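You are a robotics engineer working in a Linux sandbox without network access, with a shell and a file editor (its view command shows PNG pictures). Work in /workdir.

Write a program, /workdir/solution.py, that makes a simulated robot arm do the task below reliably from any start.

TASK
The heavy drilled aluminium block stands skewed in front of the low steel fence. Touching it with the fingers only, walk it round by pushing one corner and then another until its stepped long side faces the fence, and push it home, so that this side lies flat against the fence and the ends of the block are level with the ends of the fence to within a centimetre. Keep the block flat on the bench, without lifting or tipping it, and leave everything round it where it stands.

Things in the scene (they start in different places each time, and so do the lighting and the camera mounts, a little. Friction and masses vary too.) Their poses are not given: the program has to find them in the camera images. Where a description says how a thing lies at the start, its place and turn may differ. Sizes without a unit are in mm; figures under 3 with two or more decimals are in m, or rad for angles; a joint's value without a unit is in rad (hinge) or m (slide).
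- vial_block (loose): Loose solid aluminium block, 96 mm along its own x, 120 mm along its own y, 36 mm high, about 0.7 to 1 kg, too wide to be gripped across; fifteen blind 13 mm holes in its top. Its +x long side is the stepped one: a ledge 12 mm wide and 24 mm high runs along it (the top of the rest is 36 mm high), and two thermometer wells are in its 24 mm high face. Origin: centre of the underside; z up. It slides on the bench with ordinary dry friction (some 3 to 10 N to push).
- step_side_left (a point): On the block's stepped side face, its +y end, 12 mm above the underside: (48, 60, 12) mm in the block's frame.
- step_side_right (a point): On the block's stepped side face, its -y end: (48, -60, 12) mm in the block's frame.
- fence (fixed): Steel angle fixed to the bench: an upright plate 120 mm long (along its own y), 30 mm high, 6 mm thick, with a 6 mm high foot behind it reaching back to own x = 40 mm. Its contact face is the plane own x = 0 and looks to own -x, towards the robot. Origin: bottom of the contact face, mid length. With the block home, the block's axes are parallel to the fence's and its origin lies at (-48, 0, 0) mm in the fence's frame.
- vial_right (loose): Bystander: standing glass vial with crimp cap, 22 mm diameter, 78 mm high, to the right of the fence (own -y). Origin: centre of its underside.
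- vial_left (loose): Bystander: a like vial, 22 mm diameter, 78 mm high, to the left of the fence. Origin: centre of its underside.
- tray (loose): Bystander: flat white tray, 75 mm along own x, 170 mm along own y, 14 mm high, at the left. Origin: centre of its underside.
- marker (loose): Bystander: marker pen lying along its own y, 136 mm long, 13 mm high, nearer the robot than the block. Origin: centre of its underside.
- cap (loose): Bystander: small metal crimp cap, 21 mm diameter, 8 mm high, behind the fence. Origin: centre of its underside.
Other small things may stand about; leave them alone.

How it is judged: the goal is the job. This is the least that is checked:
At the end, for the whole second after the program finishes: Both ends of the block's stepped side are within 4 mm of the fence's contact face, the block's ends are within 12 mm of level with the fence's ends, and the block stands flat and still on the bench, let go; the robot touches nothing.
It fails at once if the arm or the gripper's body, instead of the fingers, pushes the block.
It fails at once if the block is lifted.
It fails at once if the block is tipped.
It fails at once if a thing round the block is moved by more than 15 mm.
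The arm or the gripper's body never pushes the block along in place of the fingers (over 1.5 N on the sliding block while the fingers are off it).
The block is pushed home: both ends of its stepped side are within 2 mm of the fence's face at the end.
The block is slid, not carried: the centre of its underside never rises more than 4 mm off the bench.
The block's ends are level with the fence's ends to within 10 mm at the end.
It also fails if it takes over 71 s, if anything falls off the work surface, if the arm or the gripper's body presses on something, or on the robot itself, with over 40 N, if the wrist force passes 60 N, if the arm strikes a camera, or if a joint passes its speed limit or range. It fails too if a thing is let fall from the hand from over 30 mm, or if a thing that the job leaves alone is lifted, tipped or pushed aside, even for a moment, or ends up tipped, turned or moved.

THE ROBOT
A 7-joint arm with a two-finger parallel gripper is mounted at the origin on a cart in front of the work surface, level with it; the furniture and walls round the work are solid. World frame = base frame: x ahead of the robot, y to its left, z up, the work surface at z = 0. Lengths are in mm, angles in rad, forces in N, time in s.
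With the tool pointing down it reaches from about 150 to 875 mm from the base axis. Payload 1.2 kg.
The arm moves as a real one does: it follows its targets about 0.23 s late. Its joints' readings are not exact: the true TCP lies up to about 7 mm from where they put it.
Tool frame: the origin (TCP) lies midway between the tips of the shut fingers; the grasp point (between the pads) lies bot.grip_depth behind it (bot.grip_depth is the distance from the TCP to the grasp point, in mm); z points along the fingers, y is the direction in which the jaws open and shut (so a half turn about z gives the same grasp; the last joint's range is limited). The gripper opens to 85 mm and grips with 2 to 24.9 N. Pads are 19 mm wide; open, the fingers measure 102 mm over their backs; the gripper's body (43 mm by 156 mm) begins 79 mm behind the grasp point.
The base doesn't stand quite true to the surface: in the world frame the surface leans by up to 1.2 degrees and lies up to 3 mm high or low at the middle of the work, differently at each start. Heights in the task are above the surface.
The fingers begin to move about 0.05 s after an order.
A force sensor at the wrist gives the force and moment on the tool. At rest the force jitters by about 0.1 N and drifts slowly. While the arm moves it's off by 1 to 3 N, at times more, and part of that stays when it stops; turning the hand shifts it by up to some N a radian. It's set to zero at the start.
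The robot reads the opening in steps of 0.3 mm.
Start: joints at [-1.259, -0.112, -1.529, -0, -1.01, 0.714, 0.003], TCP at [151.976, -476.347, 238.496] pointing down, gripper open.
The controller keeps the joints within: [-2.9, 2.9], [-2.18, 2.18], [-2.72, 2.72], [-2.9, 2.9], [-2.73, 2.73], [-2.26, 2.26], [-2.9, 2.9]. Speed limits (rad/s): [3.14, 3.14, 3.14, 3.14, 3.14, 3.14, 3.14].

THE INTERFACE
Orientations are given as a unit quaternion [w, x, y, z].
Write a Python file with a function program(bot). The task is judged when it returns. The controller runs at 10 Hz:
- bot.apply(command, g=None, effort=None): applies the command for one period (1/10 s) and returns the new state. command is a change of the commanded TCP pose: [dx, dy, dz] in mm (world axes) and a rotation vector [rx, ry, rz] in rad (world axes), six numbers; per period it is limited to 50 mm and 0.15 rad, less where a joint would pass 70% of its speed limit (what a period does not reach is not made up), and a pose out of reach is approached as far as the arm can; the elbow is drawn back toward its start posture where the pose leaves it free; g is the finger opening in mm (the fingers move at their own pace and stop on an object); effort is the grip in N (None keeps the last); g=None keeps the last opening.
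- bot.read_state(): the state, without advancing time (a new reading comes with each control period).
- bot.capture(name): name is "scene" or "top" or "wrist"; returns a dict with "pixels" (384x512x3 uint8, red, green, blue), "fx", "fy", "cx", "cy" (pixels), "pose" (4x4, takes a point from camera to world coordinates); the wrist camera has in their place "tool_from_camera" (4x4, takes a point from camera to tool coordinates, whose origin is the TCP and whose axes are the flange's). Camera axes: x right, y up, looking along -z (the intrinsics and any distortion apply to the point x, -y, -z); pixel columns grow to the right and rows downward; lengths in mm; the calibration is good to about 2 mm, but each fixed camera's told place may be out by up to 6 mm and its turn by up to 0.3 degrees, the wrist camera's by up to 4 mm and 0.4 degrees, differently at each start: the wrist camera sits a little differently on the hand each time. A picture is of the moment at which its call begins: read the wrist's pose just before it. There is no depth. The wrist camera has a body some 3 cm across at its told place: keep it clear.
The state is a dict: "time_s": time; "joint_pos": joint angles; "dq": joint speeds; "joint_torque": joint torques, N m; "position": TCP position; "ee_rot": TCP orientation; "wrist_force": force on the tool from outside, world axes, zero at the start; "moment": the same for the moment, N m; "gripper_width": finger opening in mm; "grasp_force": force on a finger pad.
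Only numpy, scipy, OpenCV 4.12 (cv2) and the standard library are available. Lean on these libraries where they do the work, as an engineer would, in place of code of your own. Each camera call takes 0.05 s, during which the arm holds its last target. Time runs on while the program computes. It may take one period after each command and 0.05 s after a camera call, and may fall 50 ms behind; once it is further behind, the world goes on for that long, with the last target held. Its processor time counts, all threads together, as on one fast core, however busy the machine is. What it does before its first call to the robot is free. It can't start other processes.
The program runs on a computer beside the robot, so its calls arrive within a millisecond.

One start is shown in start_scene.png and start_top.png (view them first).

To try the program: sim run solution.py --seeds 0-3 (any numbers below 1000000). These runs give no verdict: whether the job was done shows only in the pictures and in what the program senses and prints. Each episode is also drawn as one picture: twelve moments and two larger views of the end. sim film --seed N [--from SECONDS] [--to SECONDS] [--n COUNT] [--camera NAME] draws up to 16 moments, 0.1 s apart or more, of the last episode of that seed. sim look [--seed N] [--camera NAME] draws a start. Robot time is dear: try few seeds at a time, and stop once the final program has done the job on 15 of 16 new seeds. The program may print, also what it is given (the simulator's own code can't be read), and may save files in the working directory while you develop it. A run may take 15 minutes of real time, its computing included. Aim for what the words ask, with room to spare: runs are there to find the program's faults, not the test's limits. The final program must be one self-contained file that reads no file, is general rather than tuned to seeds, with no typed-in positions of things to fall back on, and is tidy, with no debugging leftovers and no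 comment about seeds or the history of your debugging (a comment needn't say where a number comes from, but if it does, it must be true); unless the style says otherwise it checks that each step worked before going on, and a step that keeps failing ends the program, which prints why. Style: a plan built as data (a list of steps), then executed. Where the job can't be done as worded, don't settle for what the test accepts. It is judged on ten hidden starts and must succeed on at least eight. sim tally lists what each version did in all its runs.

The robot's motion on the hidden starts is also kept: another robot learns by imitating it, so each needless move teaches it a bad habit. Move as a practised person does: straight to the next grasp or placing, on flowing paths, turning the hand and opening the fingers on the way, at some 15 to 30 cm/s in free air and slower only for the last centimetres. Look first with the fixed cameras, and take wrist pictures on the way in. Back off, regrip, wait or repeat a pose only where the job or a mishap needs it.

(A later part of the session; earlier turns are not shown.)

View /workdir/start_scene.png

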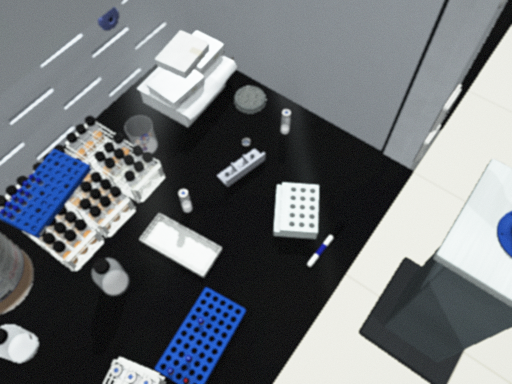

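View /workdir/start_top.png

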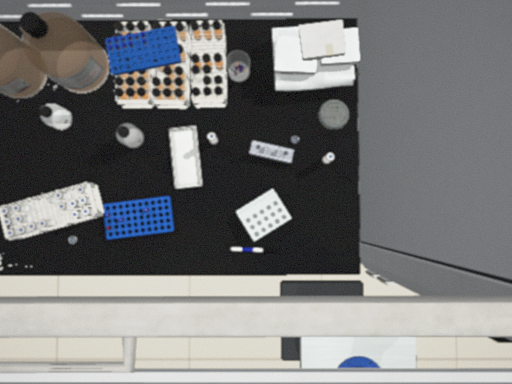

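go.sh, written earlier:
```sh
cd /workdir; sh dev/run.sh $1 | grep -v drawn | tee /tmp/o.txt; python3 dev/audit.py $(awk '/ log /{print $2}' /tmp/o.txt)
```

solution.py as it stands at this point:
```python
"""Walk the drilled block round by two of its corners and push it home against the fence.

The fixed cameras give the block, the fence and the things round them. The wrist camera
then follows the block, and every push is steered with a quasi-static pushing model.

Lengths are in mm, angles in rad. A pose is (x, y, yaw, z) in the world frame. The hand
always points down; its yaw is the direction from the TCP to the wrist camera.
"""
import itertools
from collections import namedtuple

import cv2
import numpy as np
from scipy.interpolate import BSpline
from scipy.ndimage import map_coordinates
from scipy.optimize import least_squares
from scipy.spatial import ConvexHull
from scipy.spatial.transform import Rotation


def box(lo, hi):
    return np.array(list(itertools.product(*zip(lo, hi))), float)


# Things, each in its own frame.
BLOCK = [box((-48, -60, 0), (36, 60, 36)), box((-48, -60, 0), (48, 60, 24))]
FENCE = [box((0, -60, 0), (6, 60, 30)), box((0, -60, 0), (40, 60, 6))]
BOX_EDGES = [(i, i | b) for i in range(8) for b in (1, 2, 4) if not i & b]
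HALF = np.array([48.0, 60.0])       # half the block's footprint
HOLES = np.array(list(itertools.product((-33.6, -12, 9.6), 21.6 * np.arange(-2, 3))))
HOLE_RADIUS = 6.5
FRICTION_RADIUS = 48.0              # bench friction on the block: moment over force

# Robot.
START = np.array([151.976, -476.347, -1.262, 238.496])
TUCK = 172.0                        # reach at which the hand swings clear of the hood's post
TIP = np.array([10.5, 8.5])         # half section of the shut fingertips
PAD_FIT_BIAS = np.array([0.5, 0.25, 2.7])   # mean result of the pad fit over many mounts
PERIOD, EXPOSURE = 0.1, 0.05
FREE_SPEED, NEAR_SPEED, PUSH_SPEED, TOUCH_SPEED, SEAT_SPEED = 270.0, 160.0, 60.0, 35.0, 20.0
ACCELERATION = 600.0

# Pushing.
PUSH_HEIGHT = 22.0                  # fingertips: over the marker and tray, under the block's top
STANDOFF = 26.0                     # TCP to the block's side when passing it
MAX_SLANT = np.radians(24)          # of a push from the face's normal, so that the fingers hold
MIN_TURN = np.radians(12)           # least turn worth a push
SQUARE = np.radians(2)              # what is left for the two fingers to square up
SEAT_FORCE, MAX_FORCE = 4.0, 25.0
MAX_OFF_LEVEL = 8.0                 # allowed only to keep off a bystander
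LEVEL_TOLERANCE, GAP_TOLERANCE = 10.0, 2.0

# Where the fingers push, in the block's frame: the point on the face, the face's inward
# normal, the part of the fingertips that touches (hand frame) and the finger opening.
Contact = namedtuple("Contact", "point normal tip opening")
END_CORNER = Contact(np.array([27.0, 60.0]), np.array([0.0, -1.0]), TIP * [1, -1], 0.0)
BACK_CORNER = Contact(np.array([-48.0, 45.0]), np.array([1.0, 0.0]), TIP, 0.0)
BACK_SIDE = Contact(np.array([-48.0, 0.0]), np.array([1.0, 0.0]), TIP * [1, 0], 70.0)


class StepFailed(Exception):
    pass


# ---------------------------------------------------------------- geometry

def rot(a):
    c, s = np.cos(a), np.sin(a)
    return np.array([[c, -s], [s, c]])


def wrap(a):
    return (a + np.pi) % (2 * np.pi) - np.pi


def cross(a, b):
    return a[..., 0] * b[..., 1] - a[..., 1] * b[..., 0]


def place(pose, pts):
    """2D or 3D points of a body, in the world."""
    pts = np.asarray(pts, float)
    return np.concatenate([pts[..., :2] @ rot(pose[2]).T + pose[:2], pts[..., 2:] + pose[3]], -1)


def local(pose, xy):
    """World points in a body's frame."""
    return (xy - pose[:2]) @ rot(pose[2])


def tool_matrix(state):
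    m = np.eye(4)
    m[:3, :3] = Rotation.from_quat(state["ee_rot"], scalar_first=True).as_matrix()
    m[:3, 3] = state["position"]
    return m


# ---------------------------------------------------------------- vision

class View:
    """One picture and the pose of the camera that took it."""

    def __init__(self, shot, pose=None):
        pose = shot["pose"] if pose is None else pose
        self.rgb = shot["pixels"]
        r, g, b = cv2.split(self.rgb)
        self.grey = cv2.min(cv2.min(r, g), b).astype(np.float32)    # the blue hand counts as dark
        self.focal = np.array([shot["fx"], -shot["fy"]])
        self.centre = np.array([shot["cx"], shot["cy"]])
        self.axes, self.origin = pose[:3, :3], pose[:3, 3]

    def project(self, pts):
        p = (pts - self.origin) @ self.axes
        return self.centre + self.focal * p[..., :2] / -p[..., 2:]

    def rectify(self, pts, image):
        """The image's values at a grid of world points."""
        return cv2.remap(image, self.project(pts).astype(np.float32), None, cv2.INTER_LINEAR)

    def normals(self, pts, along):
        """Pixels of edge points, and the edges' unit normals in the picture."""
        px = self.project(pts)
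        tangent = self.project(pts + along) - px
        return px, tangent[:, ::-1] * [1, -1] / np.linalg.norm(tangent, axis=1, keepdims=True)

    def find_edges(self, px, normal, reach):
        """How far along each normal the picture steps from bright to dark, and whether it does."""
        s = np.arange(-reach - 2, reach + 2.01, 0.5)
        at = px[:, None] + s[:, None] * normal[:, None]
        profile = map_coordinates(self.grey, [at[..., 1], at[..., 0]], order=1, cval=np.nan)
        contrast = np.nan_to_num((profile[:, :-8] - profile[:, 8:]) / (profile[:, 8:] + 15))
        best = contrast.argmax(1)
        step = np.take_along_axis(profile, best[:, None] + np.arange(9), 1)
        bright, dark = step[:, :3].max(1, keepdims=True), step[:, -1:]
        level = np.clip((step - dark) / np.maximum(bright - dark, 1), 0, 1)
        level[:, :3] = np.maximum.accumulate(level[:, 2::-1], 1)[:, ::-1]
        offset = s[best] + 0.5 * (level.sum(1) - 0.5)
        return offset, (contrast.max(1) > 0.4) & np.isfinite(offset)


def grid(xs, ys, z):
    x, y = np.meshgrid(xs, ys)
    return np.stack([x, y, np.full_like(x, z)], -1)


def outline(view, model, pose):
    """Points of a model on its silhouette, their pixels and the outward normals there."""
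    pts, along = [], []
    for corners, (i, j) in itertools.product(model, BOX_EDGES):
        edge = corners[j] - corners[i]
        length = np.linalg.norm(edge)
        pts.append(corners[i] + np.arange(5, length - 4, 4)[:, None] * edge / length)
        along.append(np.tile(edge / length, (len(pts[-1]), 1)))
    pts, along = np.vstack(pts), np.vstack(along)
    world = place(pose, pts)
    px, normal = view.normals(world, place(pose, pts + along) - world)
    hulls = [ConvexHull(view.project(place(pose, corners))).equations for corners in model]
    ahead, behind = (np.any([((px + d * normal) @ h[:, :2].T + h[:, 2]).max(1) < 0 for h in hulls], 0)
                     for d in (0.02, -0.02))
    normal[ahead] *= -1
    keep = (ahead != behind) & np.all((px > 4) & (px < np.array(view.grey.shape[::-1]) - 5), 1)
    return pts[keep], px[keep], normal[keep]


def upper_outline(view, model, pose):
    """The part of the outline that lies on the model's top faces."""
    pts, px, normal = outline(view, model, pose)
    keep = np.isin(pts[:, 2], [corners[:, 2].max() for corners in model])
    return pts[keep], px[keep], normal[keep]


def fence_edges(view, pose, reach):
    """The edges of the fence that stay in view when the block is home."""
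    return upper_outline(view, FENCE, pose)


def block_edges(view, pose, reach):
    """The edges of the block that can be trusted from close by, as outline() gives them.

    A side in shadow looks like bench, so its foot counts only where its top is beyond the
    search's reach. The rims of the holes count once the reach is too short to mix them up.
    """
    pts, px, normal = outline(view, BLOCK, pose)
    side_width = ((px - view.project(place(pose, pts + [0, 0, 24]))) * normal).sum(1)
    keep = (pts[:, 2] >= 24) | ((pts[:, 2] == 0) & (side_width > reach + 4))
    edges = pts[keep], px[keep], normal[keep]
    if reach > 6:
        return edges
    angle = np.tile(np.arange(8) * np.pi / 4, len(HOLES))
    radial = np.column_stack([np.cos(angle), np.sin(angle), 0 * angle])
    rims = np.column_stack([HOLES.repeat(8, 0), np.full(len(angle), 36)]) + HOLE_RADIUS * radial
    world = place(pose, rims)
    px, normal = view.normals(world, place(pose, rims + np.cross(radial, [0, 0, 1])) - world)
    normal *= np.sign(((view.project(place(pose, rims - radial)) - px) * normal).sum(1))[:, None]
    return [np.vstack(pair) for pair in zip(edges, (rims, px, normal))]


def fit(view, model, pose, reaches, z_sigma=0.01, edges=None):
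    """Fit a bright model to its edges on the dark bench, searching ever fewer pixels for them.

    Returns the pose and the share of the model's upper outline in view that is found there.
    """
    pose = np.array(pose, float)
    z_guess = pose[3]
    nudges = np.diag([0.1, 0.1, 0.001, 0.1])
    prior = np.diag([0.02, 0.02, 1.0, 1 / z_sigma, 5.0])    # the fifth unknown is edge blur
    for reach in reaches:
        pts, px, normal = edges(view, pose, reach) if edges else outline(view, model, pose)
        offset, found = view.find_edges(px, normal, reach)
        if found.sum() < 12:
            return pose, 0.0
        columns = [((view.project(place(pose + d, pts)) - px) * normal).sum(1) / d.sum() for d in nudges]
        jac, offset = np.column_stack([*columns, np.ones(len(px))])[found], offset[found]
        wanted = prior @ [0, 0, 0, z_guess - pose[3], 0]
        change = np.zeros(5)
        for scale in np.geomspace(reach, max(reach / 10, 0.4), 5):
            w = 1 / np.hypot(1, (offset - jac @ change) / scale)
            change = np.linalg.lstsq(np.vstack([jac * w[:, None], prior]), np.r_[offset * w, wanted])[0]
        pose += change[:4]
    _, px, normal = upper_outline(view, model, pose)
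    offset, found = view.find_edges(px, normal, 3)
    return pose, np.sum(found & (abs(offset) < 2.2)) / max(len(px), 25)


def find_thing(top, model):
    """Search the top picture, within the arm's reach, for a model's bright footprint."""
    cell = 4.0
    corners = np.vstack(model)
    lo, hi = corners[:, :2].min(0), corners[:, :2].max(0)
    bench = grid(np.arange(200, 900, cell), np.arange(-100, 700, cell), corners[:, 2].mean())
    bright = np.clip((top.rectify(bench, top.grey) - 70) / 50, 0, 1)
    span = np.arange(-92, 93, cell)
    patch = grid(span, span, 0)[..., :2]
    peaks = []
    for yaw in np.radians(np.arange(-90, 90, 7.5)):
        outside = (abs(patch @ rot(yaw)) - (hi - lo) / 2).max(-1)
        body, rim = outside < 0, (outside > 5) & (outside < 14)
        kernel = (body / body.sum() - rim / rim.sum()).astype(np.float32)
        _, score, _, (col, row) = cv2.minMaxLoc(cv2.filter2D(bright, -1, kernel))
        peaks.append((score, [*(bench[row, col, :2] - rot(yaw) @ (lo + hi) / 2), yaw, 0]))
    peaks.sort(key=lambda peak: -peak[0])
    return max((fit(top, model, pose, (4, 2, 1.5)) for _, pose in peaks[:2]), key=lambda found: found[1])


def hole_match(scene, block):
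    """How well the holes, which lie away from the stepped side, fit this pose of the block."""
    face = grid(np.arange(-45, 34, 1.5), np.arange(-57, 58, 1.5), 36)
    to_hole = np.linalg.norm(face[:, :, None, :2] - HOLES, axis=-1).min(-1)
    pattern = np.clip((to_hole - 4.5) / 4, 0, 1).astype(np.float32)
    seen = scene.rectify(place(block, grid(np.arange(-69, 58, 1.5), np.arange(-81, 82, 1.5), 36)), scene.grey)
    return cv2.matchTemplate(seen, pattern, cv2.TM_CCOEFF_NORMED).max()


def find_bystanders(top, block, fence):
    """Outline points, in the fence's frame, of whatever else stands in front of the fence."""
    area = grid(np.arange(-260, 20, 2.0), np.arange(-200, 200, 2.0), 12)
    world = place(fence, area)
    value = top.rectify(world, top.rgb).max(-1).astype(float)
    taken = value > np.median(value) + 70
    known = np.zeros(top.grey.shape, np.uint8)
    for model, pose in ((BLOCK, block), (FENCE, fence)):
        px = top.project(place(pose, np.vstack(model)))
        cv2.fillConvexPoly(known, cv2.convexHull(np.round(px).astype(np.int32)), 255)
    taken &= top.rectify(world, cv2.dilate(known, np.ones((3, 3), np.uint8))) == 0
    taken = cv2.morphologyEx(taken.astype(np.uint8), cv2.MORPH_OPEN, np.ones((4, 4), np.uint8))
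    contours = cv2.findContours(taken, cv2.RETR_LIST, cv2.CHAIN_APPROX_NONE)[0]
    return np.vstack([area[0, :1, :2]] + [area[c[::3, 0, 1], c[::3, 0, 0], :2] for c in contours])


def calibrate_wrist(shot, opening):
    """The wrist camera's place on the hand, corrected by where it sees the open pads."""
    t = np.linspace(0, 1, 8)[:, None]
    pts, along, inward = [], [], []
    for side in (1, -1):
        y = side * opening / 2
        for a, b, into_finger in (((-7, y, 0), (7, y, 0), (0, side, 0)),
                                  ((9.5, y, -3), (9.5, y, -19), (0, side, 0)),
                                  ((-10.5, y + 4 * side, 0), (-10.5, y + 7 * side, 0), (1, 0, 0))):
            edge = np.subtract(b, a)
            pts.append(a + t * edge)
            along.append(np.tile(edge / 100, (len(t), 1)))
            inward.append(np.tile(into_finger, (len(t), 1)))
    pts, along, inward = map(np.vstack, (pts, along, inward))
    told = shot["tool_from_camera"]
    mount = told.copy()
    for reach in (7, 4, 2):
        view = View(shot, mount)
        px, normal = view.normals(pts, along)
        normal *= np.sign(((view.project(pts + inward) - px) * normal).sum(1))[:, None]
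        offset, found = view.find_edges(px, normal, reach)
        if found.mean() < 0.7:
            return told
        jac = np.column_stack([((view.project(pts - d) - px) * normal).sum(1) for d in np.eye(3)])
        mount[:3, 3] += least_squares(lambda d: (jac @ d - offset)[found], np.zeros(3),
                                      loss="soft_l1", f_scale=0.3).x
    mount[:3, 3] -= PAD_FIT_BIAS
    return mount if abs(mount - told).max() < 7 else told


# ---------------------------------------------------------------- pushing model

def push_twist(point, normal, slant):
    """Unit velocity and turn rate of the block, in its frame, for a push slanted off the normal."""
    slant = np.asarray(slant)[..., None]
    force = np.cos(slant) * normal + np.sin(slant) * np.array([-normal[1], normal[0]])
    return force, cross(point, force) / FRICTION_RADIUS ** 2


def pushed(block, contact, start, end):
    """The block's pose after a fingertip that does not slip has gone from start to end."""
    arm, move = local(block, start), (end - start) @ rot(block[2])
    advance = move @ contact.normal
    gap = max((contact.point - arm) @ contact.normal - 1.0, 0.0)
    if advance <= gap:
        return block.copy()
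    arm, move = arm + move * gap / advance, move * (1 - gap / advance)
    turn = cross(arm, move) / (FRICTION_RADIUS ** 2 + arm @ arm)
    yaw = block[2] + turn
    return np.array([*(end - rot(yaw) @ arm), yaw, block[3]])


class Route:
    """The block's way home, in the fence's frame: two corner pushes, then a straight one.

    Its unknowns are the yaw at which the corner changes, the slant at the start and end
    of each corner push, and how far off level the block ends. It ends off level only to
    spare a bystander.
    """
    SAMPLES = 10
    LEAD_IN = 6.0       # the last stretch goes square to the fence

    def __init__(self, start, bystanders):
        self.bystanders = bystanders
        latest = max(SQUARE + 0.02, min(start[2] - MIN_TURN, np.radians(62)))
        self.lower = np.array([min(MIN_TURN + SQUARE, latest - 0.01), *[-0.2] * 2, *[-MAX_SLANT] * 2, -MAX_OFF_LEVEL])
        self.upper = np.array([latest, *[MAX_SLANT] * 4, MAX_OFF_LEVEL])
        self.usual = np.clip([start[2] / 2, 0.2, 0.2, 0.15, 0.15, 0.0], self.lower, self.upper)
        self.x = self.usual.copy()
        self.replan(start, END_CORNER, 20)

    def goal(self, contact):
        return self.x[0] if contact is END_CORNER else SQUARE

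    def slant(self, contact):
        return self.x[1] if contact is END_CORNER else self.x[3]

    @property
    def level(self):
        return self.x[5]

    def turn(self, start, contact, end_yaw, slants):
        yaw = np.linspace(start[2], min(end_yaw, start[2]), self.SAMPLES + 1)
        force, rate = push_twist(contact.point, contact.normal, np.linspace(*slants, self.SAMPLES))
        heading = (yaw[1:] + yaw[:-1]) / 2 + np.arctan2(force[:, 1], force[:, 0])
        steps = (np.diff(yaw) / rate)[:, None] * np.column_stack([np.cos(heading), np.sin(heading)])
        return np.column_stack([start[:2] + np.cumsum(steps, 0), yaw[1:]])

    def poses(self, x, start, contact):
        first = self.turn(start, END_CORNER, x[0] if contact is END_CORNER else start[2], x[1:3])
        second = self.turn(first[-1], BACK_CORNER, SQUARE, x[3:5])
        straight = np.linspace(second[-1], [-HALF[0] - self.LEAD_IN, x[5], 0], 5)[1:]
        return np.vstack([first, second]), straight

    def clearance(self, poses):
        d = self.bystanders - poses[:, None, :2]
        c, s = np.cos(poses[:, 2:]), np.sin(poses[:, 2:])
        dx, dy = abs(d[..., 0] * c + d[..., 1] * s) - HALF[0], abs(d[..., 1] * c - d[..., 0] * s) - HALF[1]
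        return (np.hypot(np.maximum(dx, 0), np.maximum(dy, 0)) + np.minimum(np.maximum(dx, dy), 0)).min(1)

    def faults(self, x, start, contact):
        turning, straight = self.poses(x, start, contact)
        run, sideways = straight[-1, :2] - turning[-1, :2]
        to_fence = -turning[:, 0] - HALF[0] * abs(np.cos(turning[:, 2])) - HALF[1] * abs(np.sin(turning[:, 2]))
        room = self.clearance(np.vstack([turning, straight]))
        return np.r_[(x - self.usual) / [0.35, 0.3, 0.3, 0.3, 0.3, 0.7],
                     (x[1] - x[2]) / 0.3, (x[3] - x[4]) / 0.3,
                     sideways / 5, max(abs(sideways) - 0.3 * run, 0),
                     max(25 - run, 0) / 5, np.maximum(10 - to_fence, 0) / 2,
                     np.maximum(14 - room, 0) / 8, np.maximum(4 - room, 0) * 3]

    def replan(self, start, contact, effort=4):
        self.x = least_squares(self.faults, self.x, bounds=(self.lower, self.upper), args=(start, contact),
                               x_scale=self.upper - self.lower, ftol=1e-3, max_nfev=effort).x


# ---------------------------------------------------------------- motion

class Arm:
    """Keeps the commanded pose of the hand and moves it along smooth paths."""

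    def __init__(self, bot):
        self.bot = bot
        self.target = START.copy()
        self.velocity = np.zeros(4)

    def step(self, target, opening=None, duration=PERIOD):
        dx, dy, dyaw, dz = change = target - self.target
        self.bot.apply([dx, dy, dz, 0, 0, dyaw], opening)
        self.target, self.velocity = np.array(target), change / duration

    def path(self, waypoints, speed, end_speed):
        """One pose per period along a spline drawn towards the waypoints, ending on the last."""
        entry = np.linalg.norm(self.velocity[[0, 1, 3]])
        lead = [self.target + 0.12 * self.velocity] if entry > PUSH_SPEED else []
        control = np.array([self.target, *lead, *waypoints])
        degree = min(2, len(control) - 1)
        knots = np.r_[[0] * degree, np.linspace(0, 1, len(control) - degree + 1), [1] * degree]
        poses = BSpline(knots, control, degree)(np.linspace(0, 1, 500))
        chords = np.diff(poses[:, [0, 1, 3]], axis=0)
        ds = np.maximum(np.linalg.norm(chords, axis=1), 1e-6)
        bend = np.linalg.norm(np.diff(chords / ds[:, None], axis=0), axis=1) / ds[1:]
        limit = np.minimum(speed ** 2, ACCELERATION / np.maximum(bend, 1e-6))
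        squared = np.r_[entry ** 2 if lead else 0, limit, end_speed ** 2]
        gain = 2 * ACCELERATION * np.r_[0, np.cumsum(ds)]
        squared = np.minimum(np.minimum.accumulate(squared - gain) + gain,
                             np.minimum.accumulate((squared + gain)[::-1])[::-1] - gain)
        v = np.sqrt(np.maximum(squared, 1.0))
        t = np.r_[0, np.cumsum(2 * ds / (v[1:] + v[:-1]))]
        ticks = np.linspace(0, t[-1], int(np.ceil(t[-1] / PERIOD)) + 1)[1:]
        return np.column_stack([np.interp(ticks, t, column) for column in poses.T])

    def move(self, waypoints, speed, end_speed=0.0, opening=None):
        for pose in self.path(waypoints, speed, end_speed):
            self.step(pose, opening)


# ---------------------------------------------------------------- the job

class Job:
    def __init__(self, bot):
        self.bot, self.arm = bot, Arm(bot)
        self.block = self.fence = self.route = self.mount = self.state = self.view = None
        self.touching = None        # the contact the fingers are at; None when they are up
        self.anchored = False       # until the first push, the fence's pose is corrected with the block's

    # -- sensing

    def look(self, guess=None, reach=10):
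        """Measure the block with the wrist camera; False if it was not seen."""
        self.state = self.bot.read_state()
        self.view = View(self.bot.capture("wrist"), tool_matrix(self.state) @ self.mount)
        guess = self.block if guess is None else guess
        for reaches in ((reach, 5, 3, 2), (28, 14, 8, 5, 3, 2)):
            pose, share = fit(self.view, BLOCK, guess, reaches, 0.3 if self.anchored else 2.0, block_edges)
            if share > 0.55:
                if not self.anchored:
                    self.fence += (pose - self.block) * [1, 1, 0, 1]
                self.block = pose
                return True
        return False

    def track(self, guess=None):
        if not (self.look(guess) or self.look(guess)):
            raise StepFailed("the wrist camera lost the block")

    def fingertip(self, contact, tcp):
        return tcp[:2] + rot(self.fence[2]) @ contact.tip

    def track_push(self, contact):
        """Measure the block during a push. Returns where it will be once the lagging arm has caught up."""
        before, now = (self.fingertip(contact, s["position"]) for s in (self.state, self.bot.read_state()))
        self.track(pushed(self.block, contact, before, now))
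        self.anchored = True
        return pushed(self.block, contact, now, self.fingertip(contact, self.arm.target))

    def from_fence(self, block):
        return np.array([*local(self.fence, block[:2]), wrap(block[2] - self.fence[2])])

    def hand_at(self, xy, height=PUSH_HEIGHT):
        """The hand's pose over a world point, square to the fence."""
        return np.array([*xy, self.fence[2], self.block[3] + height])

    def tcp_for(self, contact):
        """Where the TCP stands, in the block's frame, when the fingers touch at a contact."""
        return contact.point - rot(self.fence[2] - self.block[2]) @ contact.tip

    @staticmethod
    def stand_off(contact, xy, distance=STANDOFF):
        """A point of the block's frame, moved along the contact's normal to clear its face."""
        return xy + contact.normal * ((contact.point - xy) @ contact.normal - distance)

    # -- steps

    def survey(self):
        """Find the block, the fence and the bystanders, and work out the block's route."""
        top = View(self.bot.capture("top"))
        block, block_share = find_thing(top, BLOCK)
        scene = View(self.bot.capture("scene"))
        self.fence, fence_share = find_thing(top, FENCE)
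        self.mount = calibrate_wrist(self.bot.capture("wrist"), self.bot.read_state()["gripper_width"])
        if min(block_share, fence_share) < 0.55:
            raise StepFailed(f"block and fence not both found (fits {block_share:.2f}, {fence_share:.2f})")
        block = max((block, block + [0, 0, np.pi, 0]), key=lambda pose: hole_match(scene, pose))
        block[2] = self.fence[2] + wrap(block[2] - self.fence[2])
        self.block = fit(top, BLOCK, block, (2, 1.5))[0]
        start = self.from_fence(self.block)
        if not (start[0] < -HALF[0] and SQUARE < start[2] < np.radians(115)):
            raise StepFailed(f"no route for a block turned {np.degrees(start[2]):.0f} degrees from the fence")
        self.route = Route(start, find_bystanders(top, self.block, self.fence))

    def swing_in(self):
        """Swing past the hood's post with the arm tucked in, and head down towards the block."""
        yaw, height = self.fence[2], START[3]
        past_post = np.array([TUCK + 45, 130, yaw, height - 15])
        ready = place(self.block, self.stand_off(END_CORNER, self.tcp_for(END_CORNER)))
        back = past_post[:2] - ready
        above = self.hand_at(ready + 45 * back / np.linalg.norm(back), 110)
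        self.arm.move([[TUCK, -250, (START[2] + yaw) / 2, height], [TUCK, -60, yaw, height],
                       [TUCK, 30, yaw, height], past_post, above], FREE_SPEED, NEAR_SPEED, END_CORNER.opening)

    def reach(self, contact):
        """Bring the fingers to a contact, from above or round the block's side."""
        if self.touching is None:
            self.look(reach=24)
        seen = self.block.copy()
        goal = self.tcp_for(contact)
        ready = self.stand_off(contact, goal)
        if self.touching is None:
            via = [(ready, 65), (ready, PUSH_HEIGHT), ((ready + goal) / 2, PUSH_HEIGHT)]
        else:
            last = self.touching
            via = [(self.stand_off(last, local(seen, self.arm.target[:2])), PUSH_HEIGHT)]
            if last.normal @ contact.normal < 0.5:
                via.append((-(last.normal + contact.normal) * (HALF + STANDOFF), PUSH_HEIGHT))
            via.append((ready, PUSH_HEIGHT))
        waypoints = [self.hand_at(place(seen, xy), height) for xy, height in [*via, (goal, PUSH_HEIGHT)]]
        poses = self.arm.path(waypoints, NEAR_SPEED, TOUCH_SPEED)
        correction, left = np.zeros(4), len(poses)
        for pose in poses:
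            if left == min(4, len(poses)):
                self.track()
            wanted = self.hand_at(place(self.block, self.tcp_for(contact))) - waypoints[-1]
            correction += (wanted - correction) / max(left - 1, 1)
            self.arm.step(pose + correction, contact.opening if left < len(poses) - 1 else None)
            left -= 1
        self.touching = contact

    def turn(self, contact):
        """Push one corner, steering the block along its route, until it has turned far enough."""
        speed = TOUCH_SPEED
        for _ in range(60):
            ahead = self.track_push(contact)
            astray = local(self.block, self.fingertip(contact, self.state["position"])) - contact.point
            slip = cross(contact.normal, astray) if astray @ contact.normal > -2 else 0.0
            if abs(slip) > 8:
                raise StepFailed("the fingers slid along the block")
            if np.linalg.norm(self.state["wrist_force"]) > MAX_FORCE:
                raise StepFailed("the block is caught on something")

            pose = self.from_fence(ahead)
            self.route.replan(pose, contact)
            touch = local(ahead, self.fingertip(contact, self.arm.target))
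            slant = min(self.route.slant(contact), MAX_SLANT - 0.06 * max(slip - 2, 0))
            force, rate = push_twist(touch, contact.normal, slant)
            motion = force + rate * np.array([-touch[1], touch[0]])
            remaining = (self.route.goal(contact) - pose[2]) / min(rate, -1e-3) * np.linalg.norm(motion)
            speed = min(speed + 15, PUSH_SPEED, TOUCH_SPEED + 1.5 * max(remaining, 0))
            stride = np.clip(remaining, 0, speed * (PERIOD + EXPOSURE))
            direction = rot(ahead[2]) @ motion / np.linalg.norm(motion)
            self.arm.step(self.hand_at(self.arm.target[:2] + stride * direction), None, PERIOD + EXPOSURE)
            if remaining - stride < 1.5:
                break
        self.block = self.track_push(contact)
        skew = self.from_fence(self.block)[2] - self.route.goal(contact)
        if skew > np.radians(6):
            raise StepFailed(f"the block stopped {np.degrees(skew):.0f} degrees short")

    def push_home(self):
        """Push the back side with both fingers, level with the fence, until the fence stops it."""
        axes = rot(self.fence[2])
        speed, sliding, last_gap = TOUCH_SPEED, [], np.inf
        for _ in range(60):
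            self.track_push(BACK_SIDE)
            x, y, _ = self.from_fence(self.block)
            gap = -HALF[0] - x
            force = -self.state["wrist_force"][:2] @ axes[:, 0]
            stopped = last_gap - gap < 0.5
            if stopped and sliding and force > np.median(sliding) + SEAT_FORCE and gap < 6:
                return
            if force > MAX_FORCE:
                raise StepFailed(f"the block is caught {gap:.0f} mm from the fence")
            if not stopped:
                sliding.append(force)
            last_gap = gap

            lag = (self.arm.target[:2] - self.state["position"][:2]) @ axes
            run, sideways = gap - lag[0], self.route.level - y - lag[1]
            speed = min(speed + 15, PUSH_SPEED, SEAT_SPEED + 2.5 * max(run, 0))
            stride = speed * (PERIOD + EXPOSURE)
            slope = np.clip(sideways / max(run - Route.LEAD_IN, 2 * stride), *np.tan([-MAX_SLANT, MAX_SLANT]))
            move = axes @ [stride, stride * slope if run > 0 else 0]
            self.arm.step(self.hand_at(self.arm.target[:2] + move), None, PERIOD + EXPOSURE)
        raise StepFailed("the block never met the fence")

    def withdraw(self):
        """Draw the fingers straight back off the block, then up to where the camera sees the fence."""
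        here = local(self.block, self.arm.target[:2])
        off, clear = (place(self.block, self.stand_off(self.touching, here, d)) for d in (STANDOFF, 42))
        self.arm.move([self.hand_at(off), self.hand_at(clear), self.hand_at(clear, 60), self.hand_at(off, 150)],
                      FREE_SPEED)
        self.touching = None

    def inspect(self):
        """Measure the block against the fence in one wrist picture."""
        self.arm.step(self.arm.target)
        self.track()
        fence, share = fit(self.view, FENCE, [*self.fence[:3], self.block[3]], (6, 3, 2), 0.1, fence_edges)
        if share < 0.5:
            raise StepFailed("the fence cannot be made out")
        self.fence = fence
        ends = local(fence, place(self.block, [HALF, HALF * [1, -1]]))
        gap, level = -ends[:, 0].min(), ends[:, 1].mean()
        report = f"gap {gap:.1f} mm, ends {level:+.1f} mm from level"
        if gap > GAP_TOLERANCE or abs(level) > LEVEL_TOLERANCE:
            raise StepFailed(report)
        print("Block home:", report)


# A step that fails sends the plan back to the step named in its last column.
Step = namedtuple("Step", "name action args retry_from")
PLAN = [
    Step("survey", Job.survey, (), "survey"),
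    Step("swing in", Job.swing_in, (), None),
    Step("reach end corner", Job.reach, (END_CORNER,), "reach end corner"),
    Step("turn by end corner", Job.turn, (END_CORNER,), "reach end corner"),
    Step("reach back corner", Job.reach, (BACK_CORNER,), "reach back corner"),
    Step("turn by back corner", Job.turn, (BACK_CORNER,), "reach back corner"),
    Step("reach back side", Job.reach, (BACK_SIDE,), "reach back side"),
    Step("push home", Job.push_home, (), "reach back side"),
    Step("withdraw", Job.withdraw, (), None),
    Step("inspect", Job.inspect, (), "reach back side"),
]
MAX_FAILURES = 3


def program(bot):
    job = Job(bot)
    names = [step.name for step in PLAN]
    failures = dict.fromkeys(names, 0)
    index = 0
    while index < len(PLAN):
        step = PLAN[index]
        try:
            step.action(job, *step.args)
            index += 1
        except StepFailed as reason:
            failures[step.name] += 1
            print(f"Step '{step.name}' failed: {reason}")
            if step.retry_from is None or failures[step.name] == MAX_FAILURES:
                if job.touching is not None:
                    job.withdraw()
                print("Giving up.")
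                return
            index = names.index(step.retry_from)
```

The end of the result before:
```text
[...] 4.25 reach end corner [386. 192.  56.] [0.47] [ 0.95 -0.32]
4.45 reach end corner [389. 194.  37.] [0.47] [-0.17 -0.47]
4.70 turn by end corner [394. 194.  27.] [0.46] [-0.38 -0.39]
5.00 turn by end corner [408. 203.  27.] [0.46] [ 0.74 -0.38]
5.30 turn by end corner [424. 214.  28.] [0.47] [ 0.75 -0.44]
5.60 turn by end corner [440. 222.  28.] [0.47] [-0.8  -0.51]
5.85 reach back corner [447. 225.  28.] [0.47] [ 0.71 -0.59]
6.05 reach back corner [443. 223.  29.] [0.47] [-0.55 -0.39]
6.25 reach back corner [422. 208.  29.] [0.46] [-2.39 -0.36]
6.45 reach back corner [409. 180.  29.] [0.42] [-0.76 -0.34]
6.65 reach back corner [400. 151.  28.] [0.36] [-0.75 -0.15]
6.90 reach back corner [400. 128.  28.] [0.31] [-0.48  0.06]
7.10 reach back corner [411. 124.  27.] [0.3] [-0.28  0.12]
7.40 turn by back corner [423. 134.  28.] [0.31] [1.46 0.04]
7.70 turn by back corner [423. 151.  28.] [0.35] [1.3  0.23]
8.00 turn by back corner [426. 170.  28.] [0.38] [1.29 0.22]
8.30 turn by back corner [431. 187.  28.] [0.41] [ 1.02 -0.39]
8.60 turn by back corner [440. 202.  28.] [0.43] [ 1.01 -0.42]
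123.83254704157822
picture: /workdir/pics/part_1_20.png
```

```bash
cd /workdir; python3 - <<'E'
s=open('solution.py').read()
def rep(a,b):
    global s
    assert s.count(a)==1,a
    s=s.replace(a,b)
rep('''        for reaches in ((reach, 5, 3, 2), (28, 14, 8, 5, 3, 2)):
            pose, share = fit(self.view, BLOCK, guess, reaches, 0.3 if self.anchored else 2.0, block_edges)
''','''        z_sigma = 2.0 if self.touching is None else 0.3
        for reaches in ((reach, 5, 3, 2), (28, 14, 8, 5, 3, 2)):
            pose, share = fit(self.view, BLOCK, guess, reaches, z_sigma, block_edges)
''')
a=s.index('        ends = local(fence, place');b=s.index('# A step that fails')
s=s[:a]+'''        gap = -self.stepped_side()[:, 0].min()
        if gap > GAP_TOLERANCE:
            raise StepFailed(f"the block is {gap:.1f} mm from the fence")

    def check_level(self):
        ends = self.stepped_side()
        level = ends[:, 1].mean()
        if abs(level) > LEVEL_TOLERANCE:
            raise StepFailed(f"the block's ends are {level:+.1f} mm from level with the fence's")
        print(f"Block home: gap {-ends[:, 0].min():.1f} mm, ends {level:+.1f} mm from level.")


'''+s[b:]
rep('''    def hand_at(self''','''    def stepped_side(self):
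        """The two ends of the block's stepped side, in the fence's frame."""
        return local(self.fence, place(self.block, [HALF, HALF * [1, -1]]))

    def hand_at(self''')
rep('''    Step("inspect", Job.inspect, (), "reach back side"),
''','''    Step("inspect", Job.inspect, (), "reach back side"),
    Step("check level", Job.check_level, (), None),
''')
rep("# mean result of the pad fit over many mounts","# systematic part of the pad fit in calibrate_wrist")
rep('''    return np.vstack([area[0, :1, :2]] + [area[c[::3, 0, 1], c[::3, 0, 0], :2] for c in contours])''','''    far_corner = area[0, :1, :2]    # keeps the list from being empty
    return np.vstack([far_corner] + [area[c[::3, 0, 1], c[::3, 0, 0], :2] for c in contours])''')
rep('''        self.route = Route(start, find_bystanders(top, self.block, self.fence))
''','''        self.route = Route(start, find_bystanders(top, self.block, self.fence))
        if self.route.clearance(np.array([[-HALF[0], self.route.level, 0]]))[0] < 1:
            print("Warning: something stands at the edge of the block's place; the block may brush it.")
''')
rep('''    def faults(self, x, start, contact):
''','''    def faults(self, x, start, contact):
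        """Residuals: unusual or uneven pushes, a crabbed or short last push, nearness to things."""
''')
rep('''    def turn(self, start, contact, end_yaw, slants):
''','''    def turn(self, start, contact, end_yaw, slants):
        """The poses (x, y, yaw) that the block passes in one corner push."""
''')
rep('''    def clearance(self, poses):
''','''    def clearance(self, poses):
        """Signed distance from the block, in each pose, to the nearest bystander."""
''')
rep("# A step that fails sends the plan back to the step named in its last column.","# A step that fails sends the plan back to the step named in its last column; None ends it.")
rep('"""The edges of the fence that stay in view when the block is home."""','"""The edges of the fence that stay in view when the block is home, whatever the reach."""')
open('solution.py','w').write(s)
E
sed -n '/^class Job/,$p' solution.py; awk 'length>115' solution.py; sh dev/go.sh 100-107
```

View /workdir/pics/a.png

```text
class Job:
    def __init__(self, bot):
        self.bot, self.arm = bot, Arm(bot)
        self.block = self.fence = self.route = self.mount = self.state = self.view = None
        self.touching = None        # the contact the fingers are at; None when they are up
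        self.anchored = False       # until the first push, the fence's pose is corrected with the block's

    # -- sensing

    def look(self, guess=None, reach=10):
        """Measure the block with the wrist camera; False if it was not seen."""
        self.state = self.bot.read_state()
        self.view = View(self.bot.capture("wrist"), tool_matrix(self.state) @ self.mount)
        guess = self.block if guess is None else guess
        z_sigma = 2.0 if self.touching is None else 0.3
        for reaches in ((reach, 5, 3, 2), (28, 14, 8, 5, 3, 2)):
            pose, share = fit(self.view, BLOCK, guess, reaches, z_sigma, block_edges)
            if share > 0.55:
                if not self.anchored:
                    self.fence += (pose - self.block) * [1, 1, 0, 1]
                self.block = pose
                return True
        return False

    def track(self, guess=None):
        if not (self.look(guess) or self.look(guess)):
            raise StepFailed("the wrist camera lost the block")

    def fingertip(self, contact, tcp):
        return tcp[:2] + rot(self.fence[2]) @ contact.tip

    def track_push(self, contact):
        """Measure the block during a push. Returns where it will be once the lagging arm has caught up."""
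        before, now = (self.fingertip(contact, s["position"]) for s in (self.state, self.bot.read_state()))
        self.track(pushed(self.block, contact, before, now))
        self.anchored = True
        return pushed(self.block, contact, now, self.fingertip(contact, self.arm.target))

    def from_fence(self, block):
        return np.array([*local(self.fence, block[:2]), wrap(block[2] - self.fence[2])])

    def stepped_side(self):
        """The two ends of the block's stepped side, in the fence's frame."""
        return local(self.fence, place(self.block, [HALF, HALF * [1, -1]]))

    def hand_at(self, xy, height=PUSH_HEIGHT):
        """The hand's pose over a world point, square to the fence."""
        return np.array([*xy, self.fence[2], self.block[3] + height])

    def tcp_for(self, contact):
        """Where the TCP stands, in the block's frame, when the fingers touch at a contact."""
        return contact.point - rot(self.fence[2] - self.block[2]) @ contact.tip

    @staticmethod
    def stand_off(contact, xy, distance=STANDOFF):
        """A point of the block's frame, moved along the contact's normal to clear its face."""
        return xy + contact.normal * ((contact.point - xy) @ contact.normal - distance)

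    # -- steps

    def survey(self):
        """Find the block, the fence and the bystanders, and work out the block's route."""
        top = View(self.bot.capture("top"))
        block, block_share = find_thing(top, BLOCK)
        scene = View(self.bot.capture("scene"))
        self.fence, fence_share = find_thing(top, FENCE)
        self.mount = calibrate_wrist(self.bot.capture("wrist"), self.bot.read_state()["gripper_width"])
        if min(block_share, fence_share) < 0.55:
            raise StepFailed(f"block and fence not both found (fits {block_share:.2f}, {fence_share:.2f})")
        block = max((block, block + [0, 0, np.pi, 0]), key=lambda pose: hole_match(scene, pose))
        block[2] = self.fence[2] + wrap(block[2] - self.fence[2])
        self.block = fit(top, BLOCK, block, (2, 1.5))[0]
        start = self.from_fence(self.block)
        if not (start[0] < -HALF[0] and SQUARE < start[2] < np.radians(115)):
            raise StepFailed(f"no route for a block turned {np.degrees(start[2]):.0f} degrees from the fence")
        self.route = Route(start, find_bystanders(top, self.block, self.fence))
        if self.route.clearance(np.array([[-HALF[0], self.route.level, 0]]))[0] < 1:
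            print("Warning: something stands at the edge of the block's place; the block may brush it.")

    def swing_in(self):
        """Swing past the hood's post with the arm tucked in, and head down towards the block."""
        yaw, height = self.fence[2], START[3]
        past_post = np.array([TUCK + 45, 130, yaw, height - 15])
        ready = place(self.block, self.stand_off(END_CORNER, self.tcp_for(END_CORNER)))
        back = past_post[:2] - ready
        above = self.hand_at(ready + 45 * back / np.linalg.norm(back), 110)
        self.arm.move([[TUCK, -250, (START[2] + yaw) / 2, height], [TUCK, -60, yaw, height],
                       [TUCK, 30, yaw, height], past_post, above], FREE_SPEED, NEAR_SPEED, END_CORNER.opening)

    def reach(self, contact):
        """Bring the fingers to a contact, from above or round the block's side."""
        if self.touching is None:
            self.look(reach=24)
        seen = self.block.copy()
        goal = self.tcp_for(contact)
        ready = self.stand_off(contact, goal)
        if self.touching is None:
            via = [(ready, 65), (ready, PUSH_HEIGHT), ((ready + goal) / 2, PUSH_HEIGHT)]
        else:
            last = self.touching
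            via = [(self.stand_off(last, local(seen, self.arm.target[:2])), PUSH_HEIGHT)]
            if last.normal @ contact.normal < 0.5:
                via.append((-(last.normal + contact.normal) * (HALF + STANDOFF), PUSH_HEIGHT))
            via.append((ready, PUSH_HEIGHT))
        waypoints = [self.hand_at(place(seen, xy), height) for xy, height in [*via, (goal, PUSH_HEIGHT)]]
        poses = self.arm.path(waypoints, NEAR_SPEED, TOUCH_SPEED)
        correction, left = np.zeros(4), len(poses)
        for pose in poses:
            if left == min(4, len(poses)):
                self.track()
            wanted = self.hand_at(place(self.block, self.tcp_for(contact))) - waypoints[-1]
            correction += (wanted - correction) / max(left - 1, 1)
            self.arm.step(pose + correction, contact.opening if left < len(poses) - 1 else None)
            left -= 1
        self.touching = contact

    def turn(self, contact):
        """Push one corner, steering the block along its route, until it has turned far enough."""
        speed = TOUCH_SPEED
        for _ in range(60):
            ahead = self.track_push(contact)
            astray = local(self.block, self.fingertip(contact, self.state["position"])) - contact.point
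            slip = cross(contact.normal, astray) if astray @ contact.normal > -2 else 0.0
            if abs(slip) > 8:
                raise StepFailed("the fingers slid along the block")
            if np.linalg.norm(self.state["wrist_force"]) > MAX_FORCE:
                raise StepFailed("the block is caught on something")

            pose = self.from_fence(ahead)
            self.route.replan(pose, contact)
            touch = local(ahead, self.fingertip(contact, self.arm.target))
            slant = min(self.route.slant(contact), MAX_SLANT - 0.06 * max(slip - 2, 0))
            force, rate = push_twist(touch, contact.normal, slant)
            motion = force + rate * np.array([-touch[1], touch[0]])
            remaining = (self.route.goal(contact) - pose[2]) / min(rate, -1e-3) * np.linalg.norm(motion)
            speed = min(speed + 15, PUSH_SPEED, TOUCH_SPEED + 1.5 * max(remaining, 0))
            stride = np.clip(remaining, 0, speed * (PERIOD + EXPOSURE))
            direction = rot(ahead[2]) @ motion / np.linalg.norm(motion)
            self.arm.step(self.hand_at(self.arm.target[:2] + stride * direction), None, PERIOD + EXPOSURE)
            if remaining - stride < 1.5:
                break
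        self.block = self.track_push(contact)
        skew = self.from_fence(self.block)[2] - self.route.goal(contact)
        if skew > np.radians(6):
            raise StepFailed(f"the block stopped {np.degrees(skew):.0f} degrees short")

    def push_home(self):
        """Push the back side with both fingers, level with the fence, until the fence stops it."""
        axes = rot(self.fence[2])
        speed, sliding, last_gap = TOUCH_SPEED, [], np.inf
        for _ in range(60):
            self.track_push(BACK_SIDE)
            x, y, _ = self.from_fence(self.block)
            gap = -HALF[0] - x
            force = -self.state["wrist_force"][:2] @ axes[:, 0]
            stopped = last_gap - gap < 0.5
            if stopped and sliding and force > np.median(sliding) + SEAT_FORCE and gap < 6:
                return
            if force > MAX_FORCE:
                raise StepFailed(f"the block is caught {gap:.0f} mm from the fence")
            if not stopped:
                sliding.append(force)
            last_gap = gap

            lag = (self.arm.target[:2] - self.state["position"][:2]) @ axes
            run, sideways = gap - lag[0], self.route.level - y - lag[1]
            speed = min(speed + 15, PUSH_SPEED, SEAT_SPEED + 2.5 * max(run, 0))
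            stride = speed * (PERIOD + EXPOSURE)
            slope = np.clip(sideways / max(run - Route.LEAD_IN, 2 * stride), *np.tan([-MAX_SLANT, MAX_SLANT]))
            move = axes @ [stride, stride * slope if run > 0 else 0]
            self.arm.step(self.hand_at(self.arm.target[:2] + move), None, PERIOD + EXPOSURE)
        raise StepFailed("the block never met the fence")

    def withdraw(self):
        """Draw the fingers straight back off the block, then up to where the camera sees the fence."""
        here = local(self.block, self.arm.target[:2])
        off, clear = (place(self.block, self.stand_off(self.touching, here, d)) for d in (STANDOFF, 42))
        self.arm.move([self.hand_at(off), self.hand_at(clear), self.hand_at(clear, 60), self.hand_at(off, 150)],
                      FREE_SPEED)
        self.touching = None

    def inspect(self):
        """Measure the block against the fence in one wrist picture."""
        self.arm.step(self.arm.target)
        self.track()
        fence, share = fit(self.view, FENCE, [*self.fence[:3], self.block[3]], (6, 3, 2), 0.1, fence_edges)
        if share < 0.5:
            raise StepFailed("the fence cannot be made out")
        self.fence = fence
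        gap = -self.stepped_side()[:, 0].min()
        if gap > GAP_TOLERANCE:
            raise StepFailed(f"the block is {gap:.1f} mm from the fence")

    def check_level(self):
        ends = self.stepped_side()
        level = ends[:, 1].mean()
        if abs(level) > LEVEL_TOLERANCE:
            raise StepFailed(f"the block's ends are {level:+.1f} mm from level with the fence's")
        print(f"Block home: gap {-ends[:, 0].min():.1f} mm, ends {level:+.1f} mm from level.")


# A step that fails sends the plan back to the step named in its last column; None ends it.
Step = namedtuple("Step", "name action args retry_from")
PLAN = [
    Step("survey", Job.survey, (), "survey"),
    Step("swing in", Job.swing_in, (), None),
    Step("reach end corner", Job.reach, (END_CORNER,), "reach end corner"),
    Step("turn by end corner", Job.turn, (END_CORNER,), "reach end corner"),
    Step("reach back corner", Job.reach, (BACK_CORNER,), "reach back corner"),
    Step("turn by back corner", Job.turn, (BACK_CORNER,), "reach back corner"),
    Step("reach back side", Job.reach, (BACK_SIDE,), "reach back side"),
    Step("push home", Job.push_home, (), "reach back side"),
    Step("withdraw", Job.withdraw, (), None),
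    Step("inspect", Job.inspect, (), "reach back side"),
    Step("check level", Job.check_level, (), None),
]
MAX_FAILURES = 3


def program(bot):
    job = Job(bot)
    names = [step.name for step in PLAN]
    failures = dict.fromkeys(names, 0)
    index = 0
    while index < len(PLAN):
        step = PLAN[index]
        try:
            step.action(job, *step.args)
            index += 1
        except StepFailed as reason:
            failures[step.name] += 1
            print(f"Step '{step.name}' failed: {reason}")
            if step.retry_from is None or failures[step.name] == MAX_FAILURES:
                if job.touching is not None:
                    job.withdraw()
                print("Giving up.")
                return
            index = names.index(step.retry_from)
        self.lower = np.array([min(MIN_TURN + SQUARE, latest - 0.01), *[-0.2] * 2, *[-MAX_SLANT] * 2, -MAX_OFF_LEVEL])
seed 100: ran (14.3 s)
  peaks (forces smoothed over 0.04 s; joint_speed as a share of its limit): {'wrist_N': 10.78, 'joint_speed': 0.47}
  printed:
    Block home: gap -0.4 mm, ends +0.2 mm from level.
    log 468686
seed 101: ran (13.85 s)
  peaks (forces smoothed over 0.04 s; joint_speed as a share of its limit): {'wrist_N': 11.38, 'joint_speed': 0.47}
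  printed:
    Block home: gap 0.6 mm, ends -0.7 mm from level.
    log 438910
seed 102: ran (13.55 s)
  peaks (forces smoothed over 0.04 s; joint_speed as a share of its limit): {'wrist_N': 11.35, 'joint_speed': 0.47}
  printed:
    Block home: gap 0.2 mm, ends +2.0 mm from level.
    log 490287
seed 103: ran (13.91 s, 0.11 s of it while the program computed)
  peaks (forces smoothed over 0.04 s; joint_speed as a share of its limit): {'wrist_N': 10.21, 'joint_speed': 0.47}
  printed:
    Block home: gap 0.2 mm, ends -0.0 mm from level.
    log 458521
seed 104: ran (13.8 s)
  peaks (forces smoothed over 0.04 s; joint_speed as a share of its limit): {'wrist_N': 8.91, 'joint_speed': 0.46}
  printed:
    Block home: gap -0.4 mm, ends +0.5 mm from level.
    log 472877
seed 105: ran (13.9 s, 0.05 s of it while the program computed)
  peaks (forces smoothed over 0.04 s; joint_speed as a share of its limit): {'wrist_N': 13.52, 'joint_speed': 0.47}
  printed:
    Block home: gap -0.5 mm, ends +0.6 mm from level.
    log 484469
seed 106: ran (13.55 s)
  peaks (forces smoothed over 0.04 s; joint_speed as a share of its limit): {'wrist_N': 11.58, 'joint_speed': 0.46}
  printed:
    Block home: gap 1.3 mm, ends -0.2 mm from level.
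    log 434611
seed 107: ran (14.35 s)
  peaks (forces smoothed over 0.04 s; joint_speed as a share of its limit): {'wrist_N': 11.67, 'joint_speed': 0.47}
  printed:
    Block home: gap 0.3 mm, ends -0.1 mm from level.
    log 470255
8 run
468686 T12.8 start [-141.7    6.6   87.1] miss 0 |  [28.  29.1] | [-97.1  -8.2  28.8] [47.3 47.7] | [-82.8  -0.6   3.4] [0.4 0.3] hmin 20.4 Ffree 3.0 dF [-1.4 -0.9 -0.2  1.5]
438910 T12.4 start [-157.5   -1.9   86.8] miss 0 |  [28.9 28.7] | [-117.8  -13.9   39.7] [48.7 48.7] | [-96.2  -1.5   3.8] [1.1 1. ] hmin 20.8 Ffree 2.3 dF [-0.9 -0.3  0.3  3.4]
490287 T12.1 start [-148.5   -5.5   70.9] miss 0 |  [26.5 27. ] | [-123.7  -14.9   40.9] [47.9 48.2] | [-101.9   -1.4    2.4] [-0.8 -1. ] hmin 19.9 Ffree 1.6 dF [-0.4 -2.2  0.2  1.7]
458521 T12.5 start [-150.7  -19.1   75.6] miss 0 |  [28.  28.9] | [-131.1  -24.9   53.3] [48.5 48.6] | [-106.    -3.2    2.9] [-0.1 -0.1] hmin 20.6 Ffree 2.0 dF [-1.1 -0.6  0.   2.5]
472877 T12.3 start [-155.7   17.4   63.2] miss 0 |  [26.3 27. ] | [-124.9   -3.3   23. ] [44.3 45.3] | [-113.3    3.     2.7] [0.4 0.4] hmin 20.5 Ffree 1.8 dF [ 0.1 -0.9 -0.2  0.7]
484469 T12.4 start [-156.   -21.8   70.1] miss 0 |  [27.6 27.9] | [-143.6  -26.1   54.9] [48.4 49. ] | [-118.9   -4.     2.2] [-1.1 -1.2] hmin 20.2 Ffree 2.6 dF [-1.4 -0.2  0.7  1.8]
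434611 T12.1 start [-140.7   27.1   54.9] miss 0 |  [26.1 27. ] | [-112.    -0.7   14. ] [46.8 46.8] | [-105.4    2.     3.7] [-1.8 -1.9] hmin 20.3 Ffree 2.0 dF [ 1.3  0.4 -0.4  2.5]
470255 T12.9 start [-153.4  -30.1   91.4] miss 0 |  [26.9 27. ] | [-129.   -30.2   61.2] [48.3 48.5] | [-102.8   -3.4    2.5] [0.1 0.1] hmin 20.4 Ffree 2.5 dF [-0.6  0.1  0.1  0. ]
```

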